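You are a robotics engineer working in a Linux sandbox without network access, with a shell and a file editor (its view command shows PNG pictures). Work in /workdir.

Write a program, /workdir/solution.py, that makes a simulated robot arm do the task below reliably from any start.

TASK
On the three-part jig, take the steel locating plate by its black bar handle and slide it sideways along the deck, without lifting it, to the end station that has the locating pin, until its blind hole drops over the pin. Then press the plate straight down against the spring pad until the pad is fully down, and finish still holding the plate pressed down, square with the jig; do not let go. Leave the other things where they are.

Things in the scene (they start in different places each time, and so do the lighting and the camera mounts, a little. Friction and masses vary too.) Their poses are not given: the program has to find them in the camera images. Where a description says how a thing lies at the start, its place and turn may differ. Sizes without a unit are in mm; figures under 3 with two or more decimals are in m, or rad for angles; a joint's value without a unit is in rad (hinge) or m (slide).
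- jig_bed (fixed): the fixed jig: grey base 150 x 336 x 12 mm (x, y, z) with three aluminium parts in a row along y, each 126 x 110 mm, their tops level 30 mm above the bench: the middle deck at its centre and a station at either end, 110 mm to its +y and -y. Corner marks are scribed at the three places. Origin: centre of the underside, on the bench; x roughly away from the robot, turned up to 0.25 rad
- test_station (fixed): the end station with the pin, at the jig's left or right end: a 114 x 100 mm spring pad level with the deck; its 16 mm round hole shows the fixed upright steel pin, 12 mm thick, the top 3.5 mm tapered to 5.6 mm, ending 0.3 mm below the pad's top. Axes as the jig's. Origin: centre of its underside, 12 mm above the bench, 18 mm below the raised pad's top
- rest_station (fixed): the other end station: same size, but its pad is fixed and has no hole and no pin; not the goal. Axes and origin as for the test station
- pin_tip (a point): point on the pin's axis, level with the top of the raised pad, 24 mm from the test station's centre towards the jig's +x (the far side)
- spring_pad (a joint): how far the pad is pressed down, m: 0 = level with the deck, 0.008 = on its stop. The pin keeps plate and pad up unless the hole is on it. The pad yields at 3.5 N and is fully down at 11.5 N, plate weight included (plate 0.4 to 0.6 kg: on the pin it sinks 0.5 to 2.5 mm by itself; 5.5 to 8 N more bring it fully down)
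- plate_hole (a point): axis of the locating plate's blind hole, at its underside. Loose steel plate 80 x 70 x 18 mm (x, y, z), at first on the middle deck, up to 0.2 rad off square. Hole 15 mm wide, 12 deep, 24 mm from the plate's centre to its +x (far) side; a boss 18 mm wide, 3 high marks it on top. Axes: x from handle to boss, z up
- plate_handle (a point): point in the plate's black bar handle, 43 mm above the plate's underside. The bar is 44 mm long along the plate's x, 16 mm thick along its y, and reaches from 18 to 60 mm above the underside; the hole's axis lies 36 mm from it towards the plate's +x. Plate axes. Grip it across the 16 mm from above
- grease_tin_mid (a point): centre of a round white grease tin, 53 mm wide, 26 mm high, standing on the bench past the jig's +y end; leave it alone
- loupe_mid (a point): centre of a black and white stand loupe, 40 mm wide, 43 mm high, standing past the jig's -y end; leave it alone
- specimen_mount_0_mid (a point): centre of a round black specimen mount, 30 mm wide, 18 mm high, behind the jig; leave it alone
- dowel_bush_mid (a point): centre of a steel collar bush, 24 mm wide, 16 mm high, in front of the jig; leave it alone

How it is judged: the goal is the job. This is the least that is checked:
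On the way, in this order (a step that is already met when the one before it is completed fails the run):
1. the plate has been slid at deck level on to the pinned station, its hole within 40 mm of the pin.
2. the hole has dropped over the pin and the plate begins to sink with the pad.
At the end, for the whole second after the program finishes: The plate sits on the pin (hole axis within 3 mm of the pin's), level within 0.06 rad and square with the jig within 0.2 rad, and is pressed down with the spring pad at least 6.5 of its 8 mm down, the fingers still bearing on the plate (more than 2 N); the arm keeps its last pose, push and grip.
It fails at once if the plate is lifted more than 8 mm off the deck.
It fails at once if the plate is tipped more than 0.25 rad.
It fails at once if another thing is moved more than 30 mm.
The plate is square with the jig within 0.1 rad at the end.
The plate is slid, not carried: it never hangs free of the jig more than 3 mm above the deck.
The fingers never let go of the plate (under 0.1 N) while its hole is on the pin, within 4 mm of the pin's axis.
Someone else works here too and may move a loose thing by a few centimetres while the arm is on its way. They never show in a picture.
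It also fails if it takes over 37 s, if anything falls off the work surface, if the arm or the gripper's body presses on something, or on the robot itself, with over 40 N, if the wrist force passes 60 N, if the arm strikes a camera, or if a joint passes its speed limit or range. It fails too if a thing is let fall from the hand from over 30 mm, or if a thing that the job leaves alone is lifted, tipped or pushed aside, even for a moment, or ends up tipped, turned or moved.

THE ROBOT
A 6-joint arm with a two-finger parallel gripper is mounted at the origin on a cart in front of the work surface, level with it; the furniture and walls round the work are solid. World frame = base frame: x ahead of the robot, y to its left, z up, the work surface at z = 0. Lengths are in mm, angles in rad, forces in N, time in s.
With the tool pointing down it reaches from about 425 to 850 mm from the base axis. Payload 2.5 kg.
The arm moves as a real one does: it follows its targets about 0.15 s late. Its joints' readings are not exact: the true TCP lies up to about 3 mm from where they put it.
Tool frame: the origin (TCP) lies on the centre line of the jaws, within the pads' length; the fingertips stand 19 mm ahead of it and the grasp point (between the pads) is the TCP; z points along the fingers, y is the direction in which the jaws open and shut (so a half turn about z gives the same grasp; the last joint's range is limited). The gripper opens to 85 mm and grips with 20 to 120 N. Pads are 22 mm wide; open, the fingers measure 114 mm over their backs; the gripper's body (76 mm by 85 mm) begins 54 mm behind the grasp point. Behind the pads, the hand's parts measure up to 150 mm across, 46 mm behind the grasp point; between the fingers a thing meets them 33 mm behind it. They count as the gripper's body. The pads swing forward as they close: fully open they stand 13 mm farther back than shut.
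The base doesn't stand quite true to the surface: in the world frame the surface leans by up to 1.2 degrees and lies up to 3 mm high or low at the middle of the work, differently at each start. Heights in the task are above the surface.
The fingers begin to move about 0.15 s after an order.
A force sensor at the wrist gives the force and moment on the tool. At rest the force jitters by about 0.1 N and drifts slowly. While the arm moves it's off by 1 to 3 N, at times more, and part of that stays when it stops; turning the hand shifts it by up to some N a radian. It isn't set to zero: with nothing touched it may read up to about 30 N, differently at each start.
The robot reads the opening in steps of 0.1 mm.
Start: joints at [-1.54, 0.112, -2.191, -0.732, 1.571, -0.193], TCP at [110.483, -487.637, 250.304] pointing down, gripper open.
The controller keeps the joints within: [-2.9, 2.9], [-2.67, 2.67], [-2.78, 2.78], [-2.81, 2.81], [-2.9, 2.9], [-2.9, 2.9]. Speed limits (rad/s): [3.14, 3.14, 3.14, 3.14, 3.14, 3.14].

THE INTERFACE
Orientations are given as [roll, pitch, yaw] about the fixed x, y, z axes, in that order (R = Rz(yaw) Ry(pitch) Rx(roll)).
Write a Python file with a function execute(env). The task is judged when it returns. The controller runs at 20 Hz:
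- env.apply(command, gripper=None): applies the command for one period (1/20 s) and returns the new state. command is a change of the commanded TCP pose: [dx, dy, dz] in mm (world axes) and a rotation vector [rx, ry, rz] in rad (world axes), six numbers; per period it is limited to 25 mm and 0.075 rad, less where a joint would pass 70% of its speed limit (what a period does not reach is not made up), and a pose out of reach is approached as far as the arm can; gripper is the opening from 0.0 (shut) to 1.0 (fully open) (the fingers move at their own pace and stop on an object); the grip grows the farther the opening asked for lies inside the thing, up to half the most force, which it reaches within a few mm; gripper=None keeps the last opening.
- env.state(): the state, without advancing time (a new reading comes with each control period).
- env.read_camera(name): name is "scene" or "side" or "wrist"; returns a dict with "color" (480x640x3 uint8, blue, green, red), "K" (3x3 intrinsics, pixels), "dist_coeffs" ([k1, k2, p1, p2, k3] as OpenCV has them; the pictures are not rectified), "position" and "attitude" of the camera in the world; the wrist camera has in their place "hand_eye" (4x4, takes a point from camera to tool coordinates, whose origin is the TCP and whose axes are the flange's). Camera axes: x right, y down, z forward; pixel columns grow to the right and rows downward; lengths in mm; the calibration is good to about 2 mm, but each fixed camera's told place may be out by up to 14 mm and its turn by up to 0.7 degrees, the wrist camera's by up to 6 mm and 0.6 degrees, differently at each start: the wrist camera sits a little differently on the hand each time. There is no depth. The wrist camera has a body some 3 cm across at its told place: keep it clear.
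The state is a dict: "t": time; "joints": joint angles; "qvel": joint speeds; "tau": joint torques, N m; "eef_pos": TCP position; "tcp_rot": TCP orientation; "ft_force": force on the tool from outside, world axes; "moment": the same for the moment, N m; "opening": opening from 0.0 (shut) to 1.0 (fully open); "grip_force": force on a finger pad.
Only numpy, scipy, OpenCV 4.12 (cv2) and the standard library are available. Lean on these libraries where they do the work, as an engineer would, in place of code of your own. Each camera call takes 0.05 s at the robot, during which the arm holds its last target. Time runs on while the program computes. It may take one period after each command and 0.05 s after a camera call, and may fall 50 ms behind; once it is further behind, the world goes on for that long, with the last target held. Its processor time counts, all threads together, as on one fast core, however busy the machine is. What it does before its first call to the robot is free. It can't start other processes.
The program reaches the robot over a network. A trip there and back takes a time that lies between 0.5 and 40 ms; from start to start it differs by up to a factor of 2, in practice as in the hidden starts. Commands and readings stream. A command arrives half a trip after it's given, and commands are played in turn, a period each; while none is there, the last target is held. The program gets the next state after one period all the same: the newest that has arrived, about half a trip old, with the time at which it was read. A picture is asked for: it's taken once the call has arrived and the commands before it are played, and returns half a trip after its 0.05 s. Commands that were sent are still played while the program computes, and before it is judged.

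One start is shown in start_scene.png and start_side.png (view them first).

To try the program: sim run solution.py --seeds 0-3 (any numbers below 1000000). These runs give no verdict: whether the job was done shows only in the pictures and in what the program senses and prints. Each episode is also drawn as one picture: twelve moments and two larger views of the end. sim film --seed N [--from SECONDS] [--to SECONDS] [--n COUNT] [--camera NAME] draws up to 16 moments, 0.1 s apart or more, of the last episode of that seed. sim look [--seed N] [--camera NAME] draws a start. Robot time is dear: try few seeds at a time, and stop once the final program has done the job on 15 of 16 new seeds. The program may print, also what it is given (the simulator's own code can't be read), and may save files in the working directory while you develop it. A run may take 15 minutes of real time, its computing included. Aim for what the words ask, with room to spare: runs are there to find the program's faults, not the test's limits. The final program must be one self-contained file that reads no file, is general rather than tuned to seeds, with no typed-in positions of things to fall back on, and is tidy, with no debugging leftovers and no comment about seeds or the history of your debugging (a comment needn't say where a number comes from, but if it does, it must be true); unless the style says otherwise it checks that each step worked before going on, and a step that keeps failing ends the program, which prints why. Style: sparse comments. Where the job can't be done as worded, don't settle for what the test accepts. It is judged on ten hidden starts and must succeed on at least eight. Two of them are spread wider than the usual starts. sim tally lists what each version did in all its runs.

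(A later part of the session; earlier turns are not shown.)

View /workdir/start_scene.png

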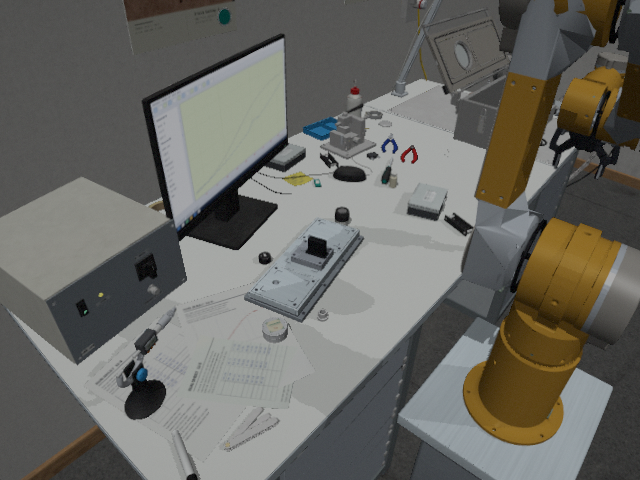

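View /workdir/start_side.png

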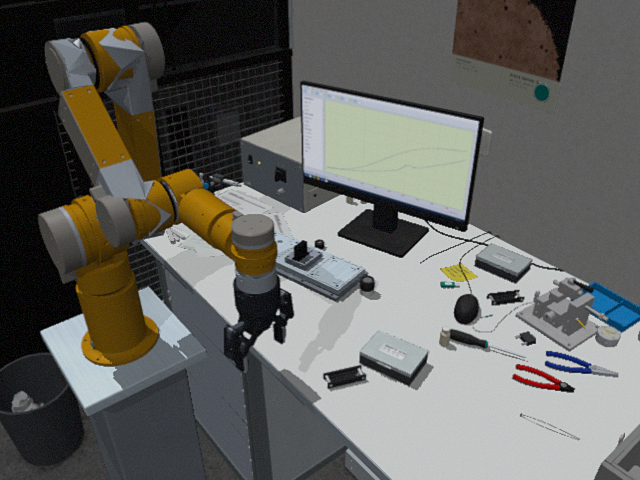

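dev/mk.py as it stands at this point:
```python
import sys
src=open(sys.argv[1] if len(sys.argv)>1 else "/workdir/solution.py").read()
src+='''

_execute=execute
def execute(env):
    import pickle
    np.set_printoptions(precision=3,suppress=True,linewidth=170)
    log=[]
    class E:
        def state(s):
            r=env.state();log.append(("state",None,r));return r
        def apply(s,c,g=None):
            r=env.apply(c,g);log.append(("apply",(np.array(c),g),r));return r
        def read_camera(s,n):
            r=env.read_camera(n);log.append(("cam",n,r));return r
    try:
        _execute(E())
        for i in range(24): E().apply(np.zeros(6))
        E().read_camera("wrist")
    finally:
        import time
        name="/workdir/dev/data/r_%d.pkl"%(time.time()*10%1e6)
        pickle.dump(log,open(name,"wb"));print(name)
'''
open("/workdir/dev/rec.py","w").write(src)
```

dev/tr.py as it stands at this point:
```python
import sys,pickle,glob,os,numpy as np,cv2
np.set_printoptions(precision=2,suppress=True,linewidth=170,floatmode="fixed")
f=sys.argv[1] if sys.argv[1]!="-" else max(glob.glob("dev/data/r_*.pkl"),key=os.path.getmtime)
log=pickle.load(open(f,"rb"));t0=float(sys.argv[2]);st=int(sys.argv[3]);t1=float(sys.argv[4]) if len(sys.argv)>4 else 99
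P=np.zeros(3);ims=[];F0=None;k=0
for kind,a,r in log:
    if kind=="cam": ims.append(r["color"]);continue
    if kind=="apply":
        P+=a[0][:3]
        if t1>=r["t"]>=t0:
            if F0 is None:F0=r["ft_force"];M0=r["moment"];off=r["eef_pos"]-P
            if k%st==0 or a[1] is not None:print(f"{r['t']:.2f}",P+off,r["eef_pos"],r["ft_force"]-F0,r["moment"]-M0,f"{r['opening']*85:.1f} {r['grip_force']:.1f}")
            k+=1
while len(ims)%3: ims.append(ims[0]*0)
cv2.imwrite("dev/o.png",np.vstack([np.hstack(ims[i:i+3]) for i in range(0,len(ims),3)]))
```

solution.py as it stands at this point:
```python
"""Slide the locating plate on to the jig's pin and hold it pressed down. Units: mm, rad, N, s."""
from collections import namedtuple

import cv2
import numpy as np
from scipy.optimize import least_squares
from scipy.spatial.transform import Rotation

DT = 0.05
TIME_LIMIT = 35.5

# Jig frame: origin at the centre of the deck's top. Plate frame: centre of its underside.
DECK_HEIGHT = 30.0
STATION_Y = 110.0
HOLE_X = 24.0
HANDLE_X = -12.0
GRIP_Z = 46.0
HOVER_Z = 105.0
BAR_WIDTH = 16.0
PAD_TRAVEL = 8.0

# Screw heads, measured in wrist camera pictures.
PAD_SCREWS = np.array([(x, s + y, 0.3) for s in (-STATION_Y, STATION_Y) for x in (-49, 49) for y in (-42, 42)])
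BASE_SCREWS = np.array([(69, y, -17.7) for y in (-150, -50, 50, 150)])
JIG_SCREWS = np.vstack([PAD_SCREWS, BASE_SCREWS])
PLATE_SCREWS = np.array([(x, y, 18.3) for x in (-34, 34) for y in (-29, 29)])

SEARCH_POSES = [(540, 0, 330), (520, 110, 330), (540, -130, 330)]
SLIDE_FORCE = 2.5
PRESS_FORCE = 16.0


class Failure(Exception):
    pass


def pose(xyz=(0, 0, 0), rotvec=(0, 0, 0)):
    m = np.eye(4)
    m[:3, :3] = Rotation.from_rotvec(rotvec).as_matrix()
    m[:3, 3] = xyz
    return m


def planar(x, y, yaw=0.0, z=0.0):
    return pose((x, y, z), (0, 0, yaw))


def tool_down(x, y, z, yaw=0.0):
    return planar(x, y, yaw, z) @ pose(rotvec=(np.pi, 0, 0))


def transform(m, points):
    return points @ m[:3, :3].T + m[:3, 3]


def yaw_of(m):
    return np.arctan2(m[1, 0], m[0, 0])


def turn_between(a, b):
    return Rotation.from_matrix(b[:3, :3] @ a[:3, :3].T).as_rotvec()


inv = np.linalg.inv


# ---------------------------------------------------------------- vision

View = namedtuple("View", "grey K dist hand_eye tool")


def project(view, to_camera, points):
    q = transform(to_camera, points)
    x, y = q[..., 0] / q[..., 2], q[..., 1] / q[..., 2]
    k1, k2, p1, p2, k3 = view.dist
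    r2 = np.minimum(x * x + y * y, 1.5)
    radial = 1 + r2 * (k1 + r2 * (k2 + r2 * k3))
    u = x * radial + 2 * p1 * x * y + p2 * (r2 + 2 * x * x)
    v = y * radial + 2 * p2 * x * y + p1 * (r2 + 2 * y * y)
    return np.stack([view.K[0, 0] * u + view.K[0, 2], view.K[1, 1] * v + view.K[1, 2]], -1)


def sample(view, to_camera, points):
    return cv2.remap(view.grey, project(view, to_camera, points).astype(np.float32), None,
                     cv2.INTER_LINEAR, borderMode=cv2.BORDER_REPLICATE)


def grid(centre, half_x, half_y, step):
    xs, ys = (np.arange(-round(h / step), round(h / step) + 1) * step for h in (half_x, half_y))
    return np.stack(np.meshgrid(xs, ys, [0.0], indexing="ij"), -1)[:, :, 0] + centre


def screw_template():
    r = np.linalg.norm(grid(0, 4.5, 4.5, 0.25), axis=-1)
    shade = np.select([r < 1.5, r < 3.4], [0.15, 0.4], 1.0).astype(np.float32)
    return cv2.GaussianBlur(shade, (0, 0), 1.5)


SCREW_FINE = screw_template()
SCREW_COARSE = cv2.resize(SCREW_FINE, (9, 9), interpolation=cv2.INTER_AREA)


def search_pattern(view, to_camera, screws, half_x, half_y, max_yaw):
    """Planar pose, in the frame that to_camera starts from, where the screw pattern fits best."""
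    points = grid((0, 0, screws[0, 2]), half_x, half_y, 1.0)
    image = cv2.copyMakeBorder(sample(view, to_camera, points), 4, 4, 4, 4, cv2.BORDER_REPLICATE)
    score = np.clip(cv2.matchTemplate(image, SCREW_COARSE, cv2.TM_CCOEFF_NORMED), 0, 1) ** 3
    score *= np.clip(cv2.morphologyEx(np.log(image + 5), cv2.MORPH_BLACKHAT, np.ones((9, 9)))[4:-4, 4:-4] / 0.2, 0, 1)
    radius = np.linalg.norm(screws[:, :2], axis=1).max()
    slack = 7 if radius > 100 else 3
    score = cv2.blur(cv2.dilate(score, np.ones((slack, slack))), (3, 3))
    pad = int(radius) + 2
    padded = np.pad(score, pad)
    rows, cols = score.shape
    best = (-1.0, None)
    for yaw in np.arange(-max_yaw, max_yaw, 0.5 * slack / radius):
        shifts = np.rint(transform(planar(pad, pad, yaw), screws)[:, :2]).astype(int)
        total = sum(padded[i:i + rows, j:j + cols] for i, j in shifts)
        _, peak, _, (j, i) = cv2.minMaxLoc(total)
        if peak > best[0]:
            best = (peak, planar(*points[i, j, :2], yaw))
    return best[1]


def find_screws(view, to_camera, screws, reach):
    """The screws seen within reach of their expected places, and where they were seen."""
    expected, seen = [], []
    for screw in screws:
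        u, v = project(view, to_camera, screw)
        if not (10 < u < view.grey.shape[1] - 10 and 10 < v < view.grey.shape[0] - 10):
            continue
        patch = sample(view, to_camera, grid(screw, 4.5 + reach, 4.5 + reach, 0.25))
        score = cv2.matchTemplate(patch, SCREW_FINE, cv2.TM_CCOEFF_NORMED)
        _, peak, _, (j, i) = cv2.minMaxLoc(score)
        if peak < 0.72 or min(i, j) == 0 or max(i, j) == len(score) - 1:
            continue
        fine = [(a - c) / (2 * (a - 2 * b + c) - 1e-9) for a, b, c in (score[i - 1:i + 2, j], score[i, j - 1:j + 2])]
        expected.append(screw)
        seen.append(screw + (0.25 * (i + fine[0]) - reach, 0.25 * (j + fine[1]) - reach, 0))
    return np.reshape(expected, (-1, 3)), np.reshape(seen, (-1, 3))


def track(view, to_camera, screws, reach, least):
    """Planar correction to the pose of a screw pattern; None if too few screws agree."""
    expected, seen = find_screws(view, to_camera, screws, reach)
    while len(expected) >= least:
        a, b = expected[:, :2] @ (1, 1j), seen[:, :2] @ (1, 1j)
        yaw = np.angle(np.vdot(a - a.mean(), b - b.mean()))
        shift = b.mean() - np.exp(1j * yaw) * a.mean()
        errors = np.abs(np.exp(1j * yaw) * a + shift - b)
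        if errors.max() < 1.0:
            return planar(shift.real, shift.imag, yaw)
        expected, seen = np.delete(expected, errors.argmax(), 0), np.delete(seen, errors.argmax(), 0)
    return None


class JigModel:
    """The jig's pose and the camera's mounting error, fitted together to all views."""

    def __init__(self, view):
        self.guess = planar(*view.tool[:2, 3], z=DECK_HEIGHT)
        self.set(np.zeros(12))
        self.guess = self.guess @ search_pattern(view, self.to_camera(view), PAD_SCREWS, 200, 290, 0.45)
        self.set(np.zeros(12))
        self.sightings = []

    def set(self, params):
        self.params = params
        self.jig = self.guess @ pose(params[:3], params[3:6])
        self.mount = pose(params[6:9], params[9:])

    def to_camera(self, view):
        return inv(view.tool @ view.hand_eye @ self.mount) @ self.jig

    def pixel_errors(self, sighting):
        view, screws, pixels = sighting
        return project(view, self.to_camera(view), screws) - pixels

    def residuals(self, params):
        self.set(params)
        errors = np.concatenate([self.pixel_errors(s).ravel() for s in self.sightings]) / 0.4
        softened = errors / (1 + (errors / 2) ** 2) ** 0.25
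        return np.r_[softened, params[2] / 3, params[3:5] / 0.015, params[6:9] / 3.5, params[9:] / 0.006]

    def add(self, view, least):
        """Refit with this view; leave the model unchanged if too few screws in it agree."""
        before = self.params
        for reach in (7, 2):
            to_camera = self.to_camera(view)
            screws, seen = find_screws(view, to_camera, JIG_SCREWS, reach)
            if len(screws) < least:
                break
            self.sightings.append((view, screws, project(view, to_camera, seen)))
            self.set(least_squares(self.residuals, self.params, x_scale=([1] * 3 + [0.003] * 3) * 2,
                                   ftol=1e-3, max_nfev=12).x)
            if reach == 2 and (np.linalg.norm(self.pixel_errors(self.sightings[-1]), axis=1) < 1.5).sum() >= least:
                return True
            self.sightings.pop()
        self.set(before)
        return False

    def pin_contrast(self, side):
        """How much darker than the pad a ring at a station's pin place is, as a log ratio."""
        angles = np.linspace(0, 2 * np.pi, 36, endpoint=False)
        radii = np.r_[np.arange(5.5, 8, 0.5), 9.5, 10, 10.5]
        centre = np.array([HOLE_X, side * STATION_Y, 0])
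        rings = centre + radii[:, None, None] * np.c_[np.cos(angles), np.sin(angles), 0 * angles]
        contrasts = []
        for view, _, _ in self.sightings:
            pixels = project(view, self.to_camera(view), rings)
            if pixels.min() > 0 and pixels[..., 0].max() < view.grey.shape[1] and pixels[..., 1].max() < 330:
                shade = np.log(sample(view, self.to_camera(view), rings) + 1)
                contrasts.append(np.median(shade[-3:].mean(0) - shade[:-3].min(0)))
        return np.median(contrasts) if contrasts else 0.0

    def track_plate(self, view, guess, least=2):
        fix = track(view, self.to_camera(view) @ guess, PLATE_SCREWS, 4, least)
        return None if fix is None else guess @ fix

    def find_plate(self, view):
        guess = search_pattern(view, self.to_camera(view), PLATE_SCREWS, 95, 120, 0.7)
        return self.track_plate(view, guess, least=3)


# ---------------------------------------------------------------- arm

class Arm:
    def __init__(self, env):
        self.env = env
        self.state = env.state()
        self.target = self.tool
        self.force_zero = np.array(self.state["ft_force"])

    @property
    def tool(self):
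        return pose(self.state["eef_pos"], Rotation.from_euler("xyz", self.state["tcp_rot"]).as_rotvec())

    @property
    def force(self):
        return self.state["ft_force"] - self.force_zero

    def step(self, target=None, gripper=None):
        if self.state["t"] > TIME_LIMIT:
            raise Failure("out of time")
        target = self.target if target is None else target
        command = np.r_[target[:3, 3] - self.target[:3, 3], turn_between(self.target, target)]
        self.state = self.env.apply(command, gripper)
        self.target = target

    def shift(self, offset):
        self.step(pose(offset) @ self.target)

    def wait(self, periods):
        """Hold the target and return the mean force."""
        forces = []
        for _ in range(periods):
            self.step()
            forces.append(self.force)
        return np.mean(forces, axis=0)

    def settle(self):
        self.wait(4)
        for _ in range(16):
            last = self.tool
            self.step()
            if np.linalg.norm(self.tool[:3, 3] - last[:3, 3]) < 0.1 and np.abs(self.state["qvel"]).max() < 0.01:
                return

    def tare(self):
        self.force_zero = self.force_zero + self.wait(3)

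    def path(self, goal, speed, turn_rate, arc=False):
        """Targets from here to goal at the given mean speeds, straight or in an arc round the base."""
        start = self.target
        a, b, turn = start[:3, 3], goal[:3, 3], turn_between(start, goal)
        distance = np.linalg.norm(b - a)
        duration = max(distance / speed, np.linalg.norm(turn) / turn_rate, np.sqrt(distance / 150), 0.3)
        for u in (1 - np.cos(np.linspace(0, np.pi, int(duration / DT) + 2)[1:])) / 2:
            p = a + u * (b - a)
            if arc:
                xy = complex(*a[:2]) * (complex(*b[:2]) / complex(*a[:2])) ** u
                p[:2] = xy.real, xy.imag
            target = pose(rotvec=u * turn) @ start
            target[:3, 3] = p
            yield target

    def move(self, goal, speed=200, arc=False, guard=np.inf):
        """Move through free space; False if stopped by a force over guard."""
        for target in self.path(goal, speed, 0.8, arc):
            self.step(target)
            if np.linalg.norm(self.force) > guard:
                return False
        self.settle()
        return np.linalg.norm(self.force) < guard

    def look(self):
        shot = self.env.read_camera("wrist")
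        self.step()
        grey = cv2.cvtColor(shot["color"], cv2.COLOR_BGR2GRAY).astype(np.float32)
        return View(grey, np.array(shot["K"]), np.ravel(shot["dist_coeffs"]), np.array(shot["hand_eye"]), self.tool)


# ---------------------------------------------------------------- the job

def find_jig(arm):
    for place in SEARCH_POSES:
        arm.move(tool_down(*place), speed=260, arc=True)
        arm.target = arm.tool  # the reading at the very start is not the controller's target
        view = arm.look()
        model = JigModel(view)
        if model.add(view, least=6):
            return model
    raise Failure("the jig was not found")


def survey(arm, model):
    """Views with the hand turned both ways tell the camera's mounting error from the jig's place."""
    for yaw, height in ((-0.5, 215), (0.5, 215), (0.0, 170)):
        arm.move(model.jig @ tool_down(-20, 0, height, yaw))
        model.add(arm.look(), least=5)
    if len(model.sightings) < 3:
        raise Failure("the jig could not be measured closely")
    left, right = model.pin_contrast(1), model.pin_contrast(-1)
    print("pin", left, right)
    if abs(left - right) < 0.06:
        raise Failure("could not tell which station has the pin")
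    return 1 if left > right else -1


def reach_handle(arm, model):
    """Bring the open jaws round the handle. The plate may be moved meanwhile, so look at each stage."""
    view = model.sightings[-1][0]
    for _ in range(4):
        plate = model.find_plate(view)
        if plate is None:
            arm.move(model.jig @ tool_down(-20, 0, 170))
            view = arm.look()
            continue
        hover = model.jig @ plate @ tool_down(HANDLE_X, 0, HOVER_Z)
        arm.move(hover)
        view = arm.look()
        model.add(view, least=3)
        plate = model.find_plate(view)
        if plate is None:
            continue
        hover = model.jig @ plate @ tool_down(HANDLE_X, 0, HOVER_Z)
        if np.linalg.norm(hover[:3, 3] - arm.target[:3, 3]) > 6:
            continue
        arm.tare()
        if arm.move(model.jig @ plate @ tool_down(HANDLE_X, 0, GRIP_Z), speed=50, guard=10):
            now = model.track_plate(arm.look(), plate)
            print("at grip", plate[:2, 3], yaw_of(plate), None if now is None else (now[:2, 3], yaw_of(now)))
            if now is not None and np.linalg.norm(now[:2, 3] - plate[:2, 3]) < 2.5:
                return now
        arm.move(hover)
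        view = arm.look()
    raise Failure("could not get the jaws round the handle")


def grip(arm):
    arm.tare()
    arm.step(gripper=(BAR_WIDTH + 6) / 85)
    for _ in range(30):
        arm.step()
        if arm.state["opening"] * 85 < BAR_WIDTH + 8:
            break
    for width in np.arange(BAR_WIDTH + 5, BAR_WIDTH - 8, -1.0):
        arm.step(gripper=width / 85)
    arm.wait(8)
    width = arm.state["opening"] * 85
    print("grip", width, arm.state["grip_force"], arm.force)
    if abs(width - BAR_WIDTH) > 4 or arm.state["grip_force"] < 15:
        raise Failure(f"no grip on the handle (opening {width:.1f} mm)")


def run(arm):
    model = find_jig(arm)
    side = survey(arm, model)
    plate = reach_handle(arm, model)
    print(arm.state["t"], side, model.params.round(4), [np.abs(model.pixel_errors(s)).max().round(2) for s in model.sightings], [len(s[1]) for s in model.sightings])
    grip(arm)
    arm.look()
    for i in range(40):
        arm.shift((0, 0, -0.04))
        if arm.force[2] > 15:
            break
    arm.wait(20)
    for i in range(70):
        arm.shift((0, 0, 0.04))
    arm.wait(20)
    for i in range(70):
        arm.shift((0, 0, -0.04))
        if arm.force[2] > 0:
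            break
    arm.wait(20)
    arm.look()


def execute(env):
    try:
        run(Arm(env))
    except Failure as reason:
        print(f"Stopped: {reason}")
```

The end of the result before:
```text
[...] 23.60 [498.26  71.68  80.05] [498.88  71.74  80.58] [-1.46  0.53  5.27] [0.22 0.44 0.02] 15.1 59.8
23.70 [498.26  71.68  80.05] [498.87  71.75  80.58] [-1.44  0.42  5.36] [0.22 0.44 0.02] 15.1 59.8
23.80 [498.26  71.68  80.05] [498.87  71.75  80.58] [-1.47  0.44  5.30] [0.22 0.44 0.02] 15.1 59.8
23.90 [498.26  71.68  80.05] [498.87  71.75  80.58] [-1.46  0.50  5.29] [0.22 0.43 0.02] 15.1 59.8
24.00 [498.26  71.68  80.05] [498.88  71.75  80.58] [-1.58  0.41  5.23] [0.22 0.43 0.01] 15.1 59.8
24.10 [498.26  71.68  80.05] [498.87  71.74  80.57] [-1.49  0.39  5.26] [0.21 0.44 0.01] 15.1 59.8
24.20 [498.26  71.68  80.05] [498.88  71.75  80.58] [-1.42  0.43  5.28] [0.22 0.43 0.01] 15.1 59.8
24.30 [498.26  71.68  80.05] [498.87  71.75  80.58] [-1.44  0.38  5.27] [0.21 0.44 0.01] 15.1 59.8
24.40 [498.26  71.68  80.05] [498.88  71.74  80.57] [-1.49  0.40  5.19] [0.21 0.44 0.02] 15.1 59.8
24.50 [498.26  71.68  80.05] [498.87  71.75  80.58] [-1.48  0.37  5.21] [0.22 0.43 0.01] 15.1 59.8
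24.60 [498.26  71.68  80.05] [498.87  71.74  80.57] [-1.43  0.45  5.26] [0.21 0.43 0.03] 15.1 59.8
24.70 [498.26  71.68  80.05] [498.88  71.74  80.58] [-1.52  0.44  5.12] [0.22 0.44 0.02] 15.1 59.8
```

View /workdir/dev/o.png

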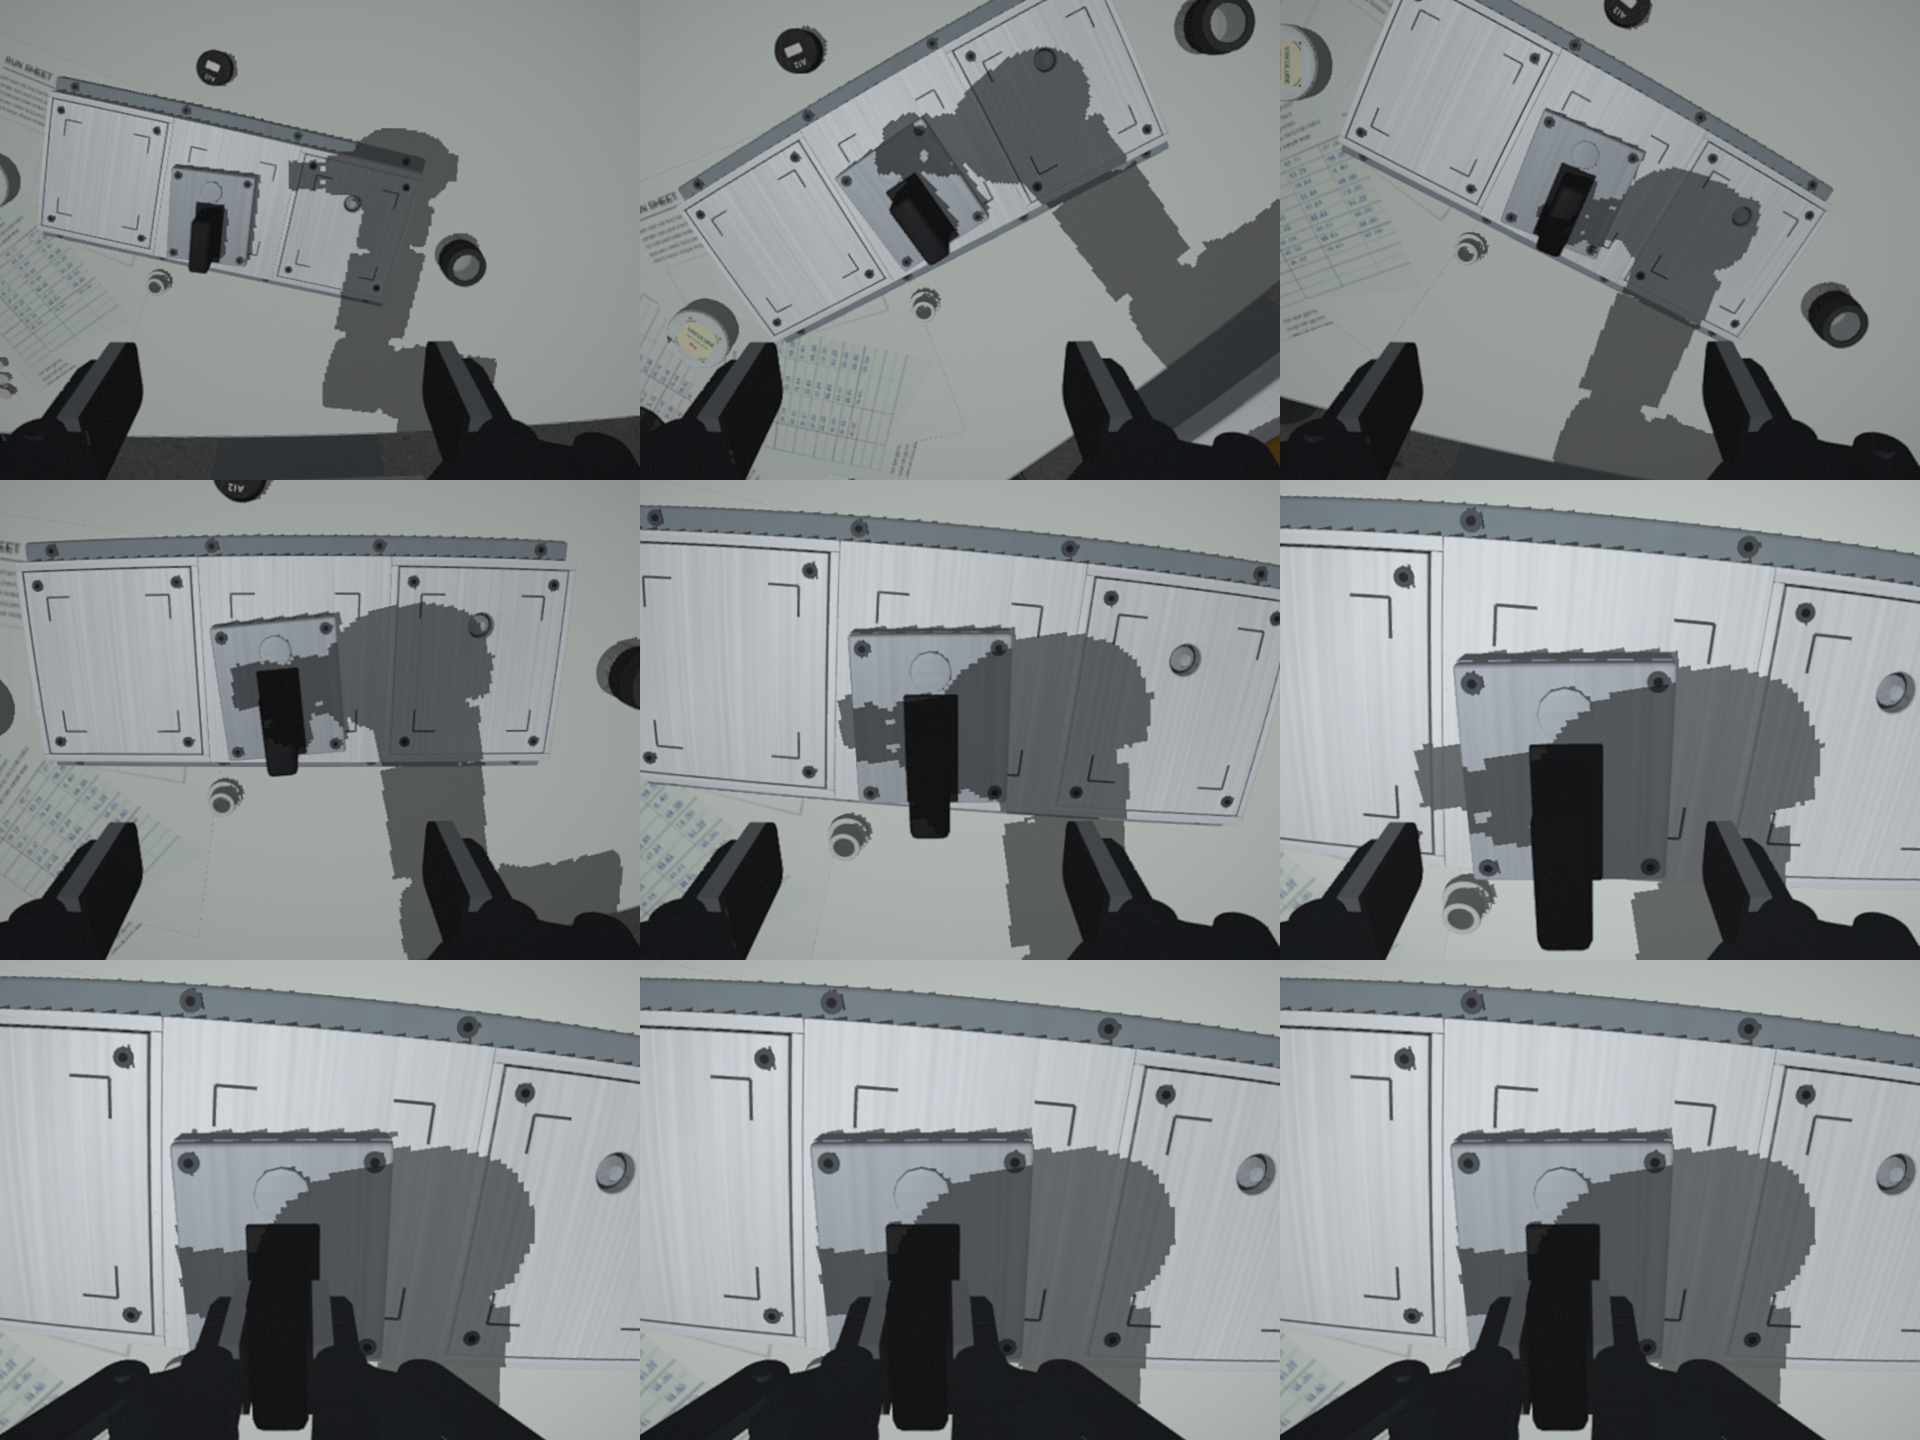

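```bash
cd /workdir; python3 - <<'E'
s=open("solution.py").read()
s=s[:s.index("def reach_handle")]
s=s.replace('    print("pin", left, right)\n','')
s=s.replace("HOVER_Z = 105.0","HOVER_Z = 82.0\nOVERVIEW_Z = 170.0").replace("(0.0, 170)","(0.0, OVERVIEW_Z)")
s=s.replace('''            if np.linalg.norm(self.force) > guard:
                return False
        self.settle()
        return np.linalg.norm(self.force) < guard
''','''            if np.linalg.norm(self.force) > guard:
                self.halt()
                return False
        self.settle()
        return np.linalg.norm(self.force) < guard

    def halt(self):
        self.shift(self.tool[:3, 3] - self.target[:3, 3])

    def slide(self, goal, normal):
        """Move along the deck, bearing lightly on it; False if the plate snags."""
        height = 0.0
        for target in list(self.path(goal, 32, 0.25)) + [goal] * 4:
            height = np.clip(height + 0.008 * (self.force @ normal - SLIDE_FORCE), -2.0, 1.5)
            self.step(pose(height * normal) @ target)
            if np.linalg.norm(np.cross(self.force, normal)) > 22:
                self.halt()
                return False
        self.settle()
        return True
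''')
s+='''def reach_handle(arm, model, view):
    """Bring the open jaws round the handle. The plate may be moved meanwhile, so look at each stage."""
    for _ in range(6):
        plate = model.find_plate(view)
        if plate is None:
            hover = model.jig @ tool_down(-20, 0, OVERVIEW_Z)
        else:
            hover = model.jig @ plate @ tool_down(HANDLE_X, 0, HOVER_Z)
            if np.linalg.norm(hover[:3, 3] - arm.target[:3, 3]) < 6:
                arm.tare()
                if arm.move(model.jig @ plate @ tool_down(HANDLE_X, 0, GRIP_Z), speed=22, guard=8):
                    now = model.track_plate(arm.look(), plate)
                    if now is not None and np.linalg.norm(now[:2, 3] - plate[:2, 3]) < 2.5:
                        return now
        arm.move(hover)
        view = arm.look()
        model.add(view, least=4)
    raise Failure("could not get the jaws round the handle")


def close_jaws(arm):
    """Close fast to just short of the bar, then gently; True if the bar is held."""
    arm.tare()
    for _ in range(30):
        arm.step(gripper=(BAR_WIDTH + 8) / JAW_SPAN)
        if arm.state["opening"] * JAW_SPAN < BAR_WIDTH + 12:
            break
    for width in np.arange(BAR_WIDTH + 7, BAR_WIDTH - 8, -1.0):
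        arm.step(gripper=width / JAW_SPAN)
    arm.wait(5)
    return arm.holding


def take_plate(arm, model):
    """Grip the handle and return the plate's pose in the tool frame."""
    view = model.sightings[-1][0]
    for _ in range(2):
        plate = reach_handle(arm, model, view)
        if close_jaws(arm):
            view = arm.look()
            plate = model.track_plate(view, plate)
            if plate is not None:
                return inv(view.tool) @ model.jig @ plate
        arm.step(gripper=1.0)
        arm.wait(16)
        arm.move(pose((0, 0, HOVER_Z - GRIP_Z)) @ arm.target, speed=50)
        view = arm.look()
    raise Failure("could not grip the handle")


def way_to(arm, model, held, place):
    """Tool target that takes the held plate to a place on the jig, and how far its hole is from there.

    Plate and jig are measured in one picture, which cancels the errors of camera mount and arm;
    where screws are hidden the arm's own pose stands in.
    """
    if not arm.holding:
        raise Failure("the grip on the handle was lost")
    view = arm.look()
    guess = inv(model.jig) @ view.tool @ held
    guess = planar(*guess[:2, 3], yaw_of(guess))
    plate = model.track_plate(view, guess)
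    plate = guess if plate is None else plate
    fix = track(view, model.to_camera(view), JIG_SCREWS, 3, least=3)
    goal = place if fix is None else fix @ place
    hole = np.array([HOLE_X, 0, 0])
    miss = np.linalg.norm(transform(goal, hole) - transform(plate, hole))
    print(f"{arm.state['t']:.1f} way", guess[:2, 3], plate[:2, 3], round(yaw_of(plate), 3), None if fix is None else (goal[:2, 3] - place[:2, 3], round(yaw_of(fix), 3)), round(miss, 2), arm.force)
    square = abs(yaw_of(inv(goal) @ plate)) < 0.03
    return model.jig @ goal @ inv(model.jig @ plate) @ arm.target, miss, square


def slide_to(arm, model, held, place, tolerance):
    for _ in range(4):
        target, miss, square = way_to(arm, model, held, place)
        if miss < tolerance and square:
            return
        arm.slide(target, model.jig[:3, 2])
    if miss > 3:
        raise Failure(f"the plate would not slide into place ({miss:.1f} mm off)")


def press(arm, normal, deck_level):
    """Push down until the force holds steady, giving way to the pin sideways; return the depth reached."""
    steady = 0
    for _ in range(130):
        push = arm.force @ normal
        sideways = arm.force - push * normal
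        give = 0.01 * (sideways - np.clip(sideways, -3, 3))
        arm.shift(give + normal * np.clip(0.016 * (push - PRESS_FORCE), -0.25, 0.25))
        steady = steady + 1 if abs(push - PRESS_FORCE) < 3 else 0
        if steady > 8 or deck_level - arm.tool[:3, 3] @ normal > PAD_TRAVEL + 3:
            break
    arm.wait(6)
    return deck_level - arm.tool[:3, 3] @ normal


def run(arm):
    model = find_jig(arm)
    side = survey(arm, model)
    held = take_plate(arm, model)
    print(arm.state["t"], side, model.params, [len(s[1]) for s in model.sightings], held[:3, 3], model.pin_contrast(1), model.pin_contrast(-1), model.jig[:3, 3], yaw_of(model.jig))
    normal = model.jig[:3, 2]
    slide_to(arm, model, held, planar(0, side * (STATION_Y - 30)), tolerance=5)
    deck_level = arm.tool[:3, 3] @ normal
    for _ in range(3):
        slide_to(arm, model, held, planar(0, side * STATION_Y), tolerance=1)
        depth = press(arm, normal, deck_level)
        push = arm.force @ normal
        if abs(depth - PAD_TRAVEL) < 1.3 and push > PRESS_FORCE - 5 and arm.holding:
            print(f"Done: the plate is on the pin, {depth:.1f} mm down, pressed with {push:.0f} N.")
            return
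        if depth > PAD_TRAVEL / 2:
            break
        arm.move(pose(normal * (deck_level - 0.3 - arm.target[:3, 3] @ normal)) @ arm.target, speed=10)
    raise Failure(f"the plate did not seat with the pad down ({depth:.1f} mm at {push:.0f} N)")


def execute(env):
    try:
        run(Arm(env))
    except Failure as reason:
        print(f"Stopped: {reason}")
'''
s=s.replace("PAD_TRAVEL = 8.0","PAD_TRAVEL = 8.0\nJAW_SPAN = 85.0")
s=s.replace('''    def step(self, target''','''    @property
    def holding(self):
        return abs(self.state["opening"] * JAW_SPAN - BAR_WIDTH) < 4 and self.state["grip_force"] > 15

    def step(self, target''')
open("solution.py","w").write(s)
E
python3 dev/mk.py; sim run dev/rec.py --seeds 1-2; python3 dev/tr.py - 12.5 3
```

View /workdir/dev/o.png

```text
seed 1: ran (24.1 s)
  peaks (forces smoothed over 0.04 s; joint_speed as a share of its limit): {'wrist_N': 15.7, 'joint_speed': 0.38}
  printed:
    13.0583 1 [ 3.458 -4.644  0.79   0.001  0.012  0.001  2.087 -2.847 -0.205  0.002  0.005  0.004] [11, 10, 10, 12, 9] [11.819 -0.715 45.751] 0.76868224 0.005233526 [582.455   0.943  30.79 ] 0.23058208080526754
    13.2 way [ 1.128 -3.277] [ 1.116 -3.28 ] -0.073 (array([-0.282,  0.113]), np.float64(-0.0)) 85.15 [-0.771 -0.334  1.699]
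    16.4 way [-0.585 80.405] [-0.591 80.296] -0.003 (array([-0.027,  0.368]), np.float64(0.0)) 0.58 [-0.048 -1.138  1.416]
    16.5 way [-0.598 80.439] [-0.598 80.331] -0.003 (array([-0.041,  0.379]), np.float64(-0.0)) 30.12 [-0.036 -1.072  1.185]
    18.1 way [  0.083 110.266] [  0.104 110.151] 0.001 (array([0.013, 0.385]), np.float64(0.001)) 0.24 [-0.536 -0.745 -0.562]
    Done: the plate is on the pin, 8.0 mm down, pressed with 15 N.
    /workdir/dev/data/r_142102.pkl
seed 2: ran (23.52 s)
  peaks (forces smoothed over 0.04 s; joint_speed as a share of its limit): {'wrist_N': 17.84, 'joint_speed': 0.39}
  printed:
    12.7583 1 [ 4.099  4.062  0.599  0.015  0.001  0.007 -2.245 -5.804 -0.74  -0.003 -0.002 -0.   ] [12, 10, 10, 12, 8] [12.147 -0.823 45.838] 1.3088425 0.010179043 [576.8     4.739  30.599] -0.20223845031717153
    12.9 way [-8.013 -0.221] [-8.014 -0.221] -0.036 (array([ 0.178, -0.017]), np.float64(-0.0)) 81.48 [-0.783 -0.287  1.935]
    16.0 way [-0.194 79.831] [-0.122 79.777] -0.001 (array([-0.034,  0.157]), np.float64(-0.0)) 0.41 [-0.777 -1.794  3.175]
    16.1 way [-0.194 79.862] [-0.119 79.807] -0.001 (array([-0.033,  0.164]), np.float64(-0.0)) 30.38 [-0.827 -1.612  2.936]
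    17.7 way [ -0.135 110.284] [  0.049 110.25 ] 0.001 (array([-0.056,  0.217]), np.float64(0.0)) 0.11 [-0.952 -0.165 -2.11 ]
    Done: the plate is on the pin, 8.0 mm down, pressed with 15 N.
    /workdir/dev/data/r_142094.pkl
seed 1 drawn, picture: /workdir/pics/film_7_1.png
seed 2 drawn, picture: /workdir/pics/film_7_2.png
2 run
12.51 [573.18  -4.52  76.56] [573.18  -4.52  76.56] [0.00 0.00 0.00] [0.00 0.00 0.00] 15.8 14.3
12.56 [573.18  -4.52  76.56] [573.27  -4.39  76.64] [ 0.97  0.54 -1.04] [ 0.07 -0.04  0.04] 15.2 45.1
12.61 [573.18  -4.52  76.56] [573.30  -4.40  76.66] [ 1.16  1.33 -1.95] [ 0.16 -0.10  0.06] 15.1 58.9
12.66 [573.18  -4.52  76.56] [573.29  -4.38  76.68] [ 1.16  1.53 -2.51] [ 0.10 -0.13  0.05] 15.1 58.7
12.81 [573.18  -4.52  76.56] [573.30  -4.39  76.68] [ 1.39  1.75 -2.96] [ 0.13 -0.16  0.06] 15.1 58.7
13.06 [573.18  -4.52  76.56] [573.29  -4.38  76.67] [ 1.28  1.62 -2.95] [ 0.12 -0.15  0.06] 15.1 58.7
13.30 [573.11  -4.23  76.55] [573.30  -4.37  76.69] [ 1.31  1.74 -2.89] [ 0.12 -0.16  0.07] 15.1 58.7
13.45 [572.73  -2.71  76.53] [573.30  -4.37  76.69] [ 1.41  1.55 -3.00] [ 0.12 -0.15  0.07] 15.1 58.7
13.60 [572.03   0.06  76.51] [573.35  -3.99  76.73] [ 2.17  0.60 -4.83] [-0.08 -0.30  0.05] 15.1 58.5
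13.75 [571.03   3.99  76.47] [572.82  -1.13  76.73] [ 2.74  0.27 -1.69] [-0.10 -0.28  0.05] 15.1 58.9
13.90 [569.78   8.96  76.50] [572.01   2.82  76.72] [ 2.96 -0.09  0.96] [-0.12 -0.30  0.05] 15.1 59.3
14.05 [568.31  14.79  76.58] [570.76   7.67  76.73] [ 2.78 -0.41  1.18] [-0.12 -0.29  0.05] 15.1 59.3
14.20 [566.67  21.30  76.67] [569.30  13.40  76.75] [ 2.97 -0.02  1.23] [-0.11 -0.30  0.05] 15.1 59.3
14.35 [564.91  28.27  76.75] [567.64  19.78  76.78] [2.47 0.02 0.54] [-0.11 -0.31  0.05] 15.1 59.3
14.50 [563.09  35.49  76.82] [565.84  26.70  76.78] [ 2.13  0.89 -0.77] [-0.14 -0.31  0.04] 15.1 59.2
14.65 [561.27  42.70  76.87] [563.78  34.08  76.80] [ 2.59 -0.05  0.16] [-0.17 -0.36  0.04] 15.1 59.3
14.80 [559.51  49.67  76.93] [561.72  41.44  76.80] [ 2.87  0.01 -0.23] [-0.21 -0.39  0.04] 15.1 59.2
14.95 [557.87  56.18  76.99] [559.84  48.54  76.82] [ 2.00 -0.17 -0.68] [-0.24 -0.41  0.04] 15.1 59.2
15.10 [556.40  62.01  77.04] [558.09  55.18  76.83] [ 2.24 -0.32 -0.42] [-0.27 -0.43  0.04] 15.1 59.2
15.25 [555.15  66.98  77.08] [556.52  61.18  76.83] [ 2.24  0.40 -1.18] [-0.28 -0.43  0.04] 15.1 59.2
15.40 [554.15  70.91  77.10] [555.19  66.32  76.82] [ 2.70  0.28 -0.98] [-0.28 -0.44  0.04] 15.1 59.0
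15.55 [553.46  73.68  77.13] [554.13  70.44  76.84] [ 2.12  0.53 -1.59] [-0.28 -0.44  0.04] 15.1 59.0
15.70 [553.07  75.20  77.14] [553.36  73.44  76.84] [ 2.11  0.21 -2.32] [-0.26 -0.44  0.04] 15.1 58.9
15.85 [553.00  75.49  77.13] [552.91  75.20  76.85] [ 2.18  0.66 -2.21] [-0.25 -0.45  0.04] 15.1 58.9
16.00 [553.00  75.49  77.12] [552.77  75.72  76.84] [ 2.13  0.51 -2.64] [-0.24 -0.43  0.04] 15.1 58.9
16.15 [553.00  75.49  77.12] [552.77  75.76  76.85] [ 2.16  0.67 -2.81] [-0.23 -0.42  0.04] 15.1 58.9
16.39 [553.00  75.49  77.12] [552.77  75.83  76.87] [ 2.07  0.77 -3.23] [-0.20 -0.42  0.04] 15.1 58.8
16.63 [552.83  76.29  77.10] [552.74  75.86  76.86] [ 2.14  0.77 -3.62] [-0.18 -0.42  0.04] 15.1 58.7
16.78 [551.98  80.23  77.07] [552.65  76.47  76.85] [ 1.89  0.68 -3.93] [-0.19 -0.39  0.03] 15.1 58.7
16.93 [550.61  86.56  77.03] [551.98  79.84  76.85] [ 2.43  0.66 -3.64] [-0.18 -0.39  0.04] 15.1 58.6
17.08 [549.06  93.77  77.00] [550.72  85.79  76.85] [ 1.96  0.58 -4.40] [-0.16 -0.38  0.04] 15.1 58.6
17.23 [547.70 100.11  76.94] [549.03  92.89  76.66] [ 2.19  0.64 -4.92] [-0.12 -0.39  0.04] 15.1 58.7
17.38 [546.85 104.05  76.87] [547.68  99.36  76.67] [ 1.83  1.04 -5.70] [-0.04 -0.37  0.04] 15.1 58.5
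17.53 [546.68 104.84  76.80] [546.78 103.67  76.65] [ 2.24  1.50 -5.19] [-0.03 -0.35  0.04] 15.1 58.5
17.68 [546.68 104.84  76.72] [546.59 104.96  76.71] [ 1.74  1.21 -5.19] [-0.05 -0.32  0.04] 15.1 58.5
17.83 [546.68 104.84  76.72] [546.56 105.00  76.71] [ 1.57  1.17 -5.22] [-0.07 -0.26  0.07] 15.1 58.5
18.08 [546.68 104.84  76.72] [546.58 105.03  76.71] [ 1.58  1.16 -5.21] [-0.04 -0.23  0.05] 15.1 58.5
18.23 [546.67 104.84  75.97] [546.62 105.15  76.79] [ 1.63  1.27 -5.18] [-0.04 -0.25  0.05] 15.1 58.5
18.38 [546.66 104.84  75.22] [546.79 105.29  76.76] [ 1.55  1.62 -4.97] [ 0.02 -0.16  0.06] 15.1 58.5
18.53 [546.65 104.84  74.47] [546.77 105.28  75.82] [ 1.89  1.58 -3.88] [ 0.05 -0.28  0.06] 15.1 58.6
18.68 [546.64 104.84  73.74] [546.73 105.28  74.92] [ 2.58  1.37 -3.20] [ 0.05 -0.36  0.04] 15.1 58.7
18.83 [546.63 104.83  73.06] [546.71 105.27  74.12] [ 2.68  1.61 -2.44] [ 0.06 -0.42  0.04] 15.1 58.8
18.98 [546.63 104.83  72.41] [546.70 105.26  73.36] [ 2.41  1.43 -1.80] [ 0.06 -0.36  0.04] 15.1 58.9
19.13 [546.62 104.83  71.80] [546.69 105.25  72.67] [ 2.30  1.07 -1.13] [ 0.07 -0.31  0.04] 15.1 59.0
19.28 [546.61 104.83  71.21] [546.68 105.26  72.02] [ 2.15  1.21 -0.53] [ 0.06 -0.27  0.03] 15.1 59.1
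19.43 [546.60 104.83  70.65] [546.68 105.27  71.43] [1.93 1.17 0.21] [ 0.06 -0.23  0.04] 15.1 59.2
19.58 [546.60 104.83  70.12] [546.67 105.26  70.86] [1.62 1.04 0.73] [ 0.05 -0.17  0.03] 15.1 59.3
19.73 [546.59 104.83  69.62] [546.68 105.26  70.37] [1.07 1.00 1.28] [ 0.05 -0.08  0.04] 15.1 59.3
19.88 [546.59 104.83  69.15] [546.67 105.25  69.88] [0.85 1.02 1.75] [ 0.04 -0.00  0.03] 15.1 59.4
20.03 [546.58 104.83  68.69] [546.68 105.26  69.44] [0.36 1.03 2.18] [0.04 0.06 0.05] 15.1 59.5
20.18 [546.58 104.83  68.26] [546.71 105.28  69.04] [0.21 1.09 2.58] [0.06 0.12 0.05] 15.1 59.5
20.33 [546.57 104.83  67.88] [546.96 105.35  68.92] [-0.38  1.37  4.60] [0.10 0.30 0.06] 15.1 59.8
20.48 [546.57 104.82  67.58] [547.26 105.40  68.90] [-0.67  1.59  6.17] [0.14 0.45 0.06] 15.1 60.1
20.63 [546.56 104.82  67.36] [547.49 105.42  68.88] [-0.99  1.56  7.77] [0.15 0.57 0.05] 15.1 60.3
20.78 [546.55 104.82  67.21] [547.67 105.44  68.87] [-1.22  1.53  8.87] [0.16 0.65 0.06] 15.1 60.4
20.93 [546.53 104.82  67.10] [547.81 105.45  68.88] [-1.34  1.57  9.49] [0.16 0.71 0.06] 15.1 60.5
21.08 [546.51 104.82  67.01] [547.89 105.46  68.89] [-1.53  1.67  9.99] [0.17 0.75 0.05] 15.1 60.6
21.23 [546.49 104.82  66.97] [547.94 105.47  68.87] [-1.59  1.74 10.33] [0.17 0.78 0.05] 15.1 60.6
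21.38 [546.49 104.82  66.97] [547.97 105.46  68.87] [-1.53  1.61 10.53] [0.16 0.80 0.06] 15.1 60.7
21.53 [546.49 104.82  66.97] [547.96 105.47  68.86] [-1.70  1.66 10.64] [0.16 0.81 0.06] 15.1 60.7
21.68 [546.49 104.82  66.97] [547.96 105.47  68.86] [-1.57  1.72 10.68] [0.17 0.81 0.05] 15.1 60.7
21.83 [546.49 104.82  66.97] [547.96 105.48  68.86] [-1.64  1.66 10.71] [0.16 0.81 0.05] 15.1 60.7
21.98 [546.49 104.82  66.97] [547.95 105.47  68.86] [-1.61  1.76 10.62] [0.18 0.81 0.06] 15.1 60.7
22.13 [546.49 104.82  66.97] [547.97 105.47  68.86] [-1.53  1.75 10.58] [0.16 0.81 0.06] 15.1 60.7
22.28 [546.49 104.82  66.97] [547.97 105.46  68.86] [-1.61  1.66 10.58] [0.17 0.81 0.06] 15.1 60.7
22.43 [546.49 104.82  66.97] [547.95 105.46  68.86] [-1.59  1.60 10.60] [0.16 0.80 0.06] 15.1 60.7
22.58 [546.49 104.82  66.97] [547.96 105.47  68.86] [-1.62  1.59 10.60] [0.17 0.81 0.06] 15.1 60.7
```

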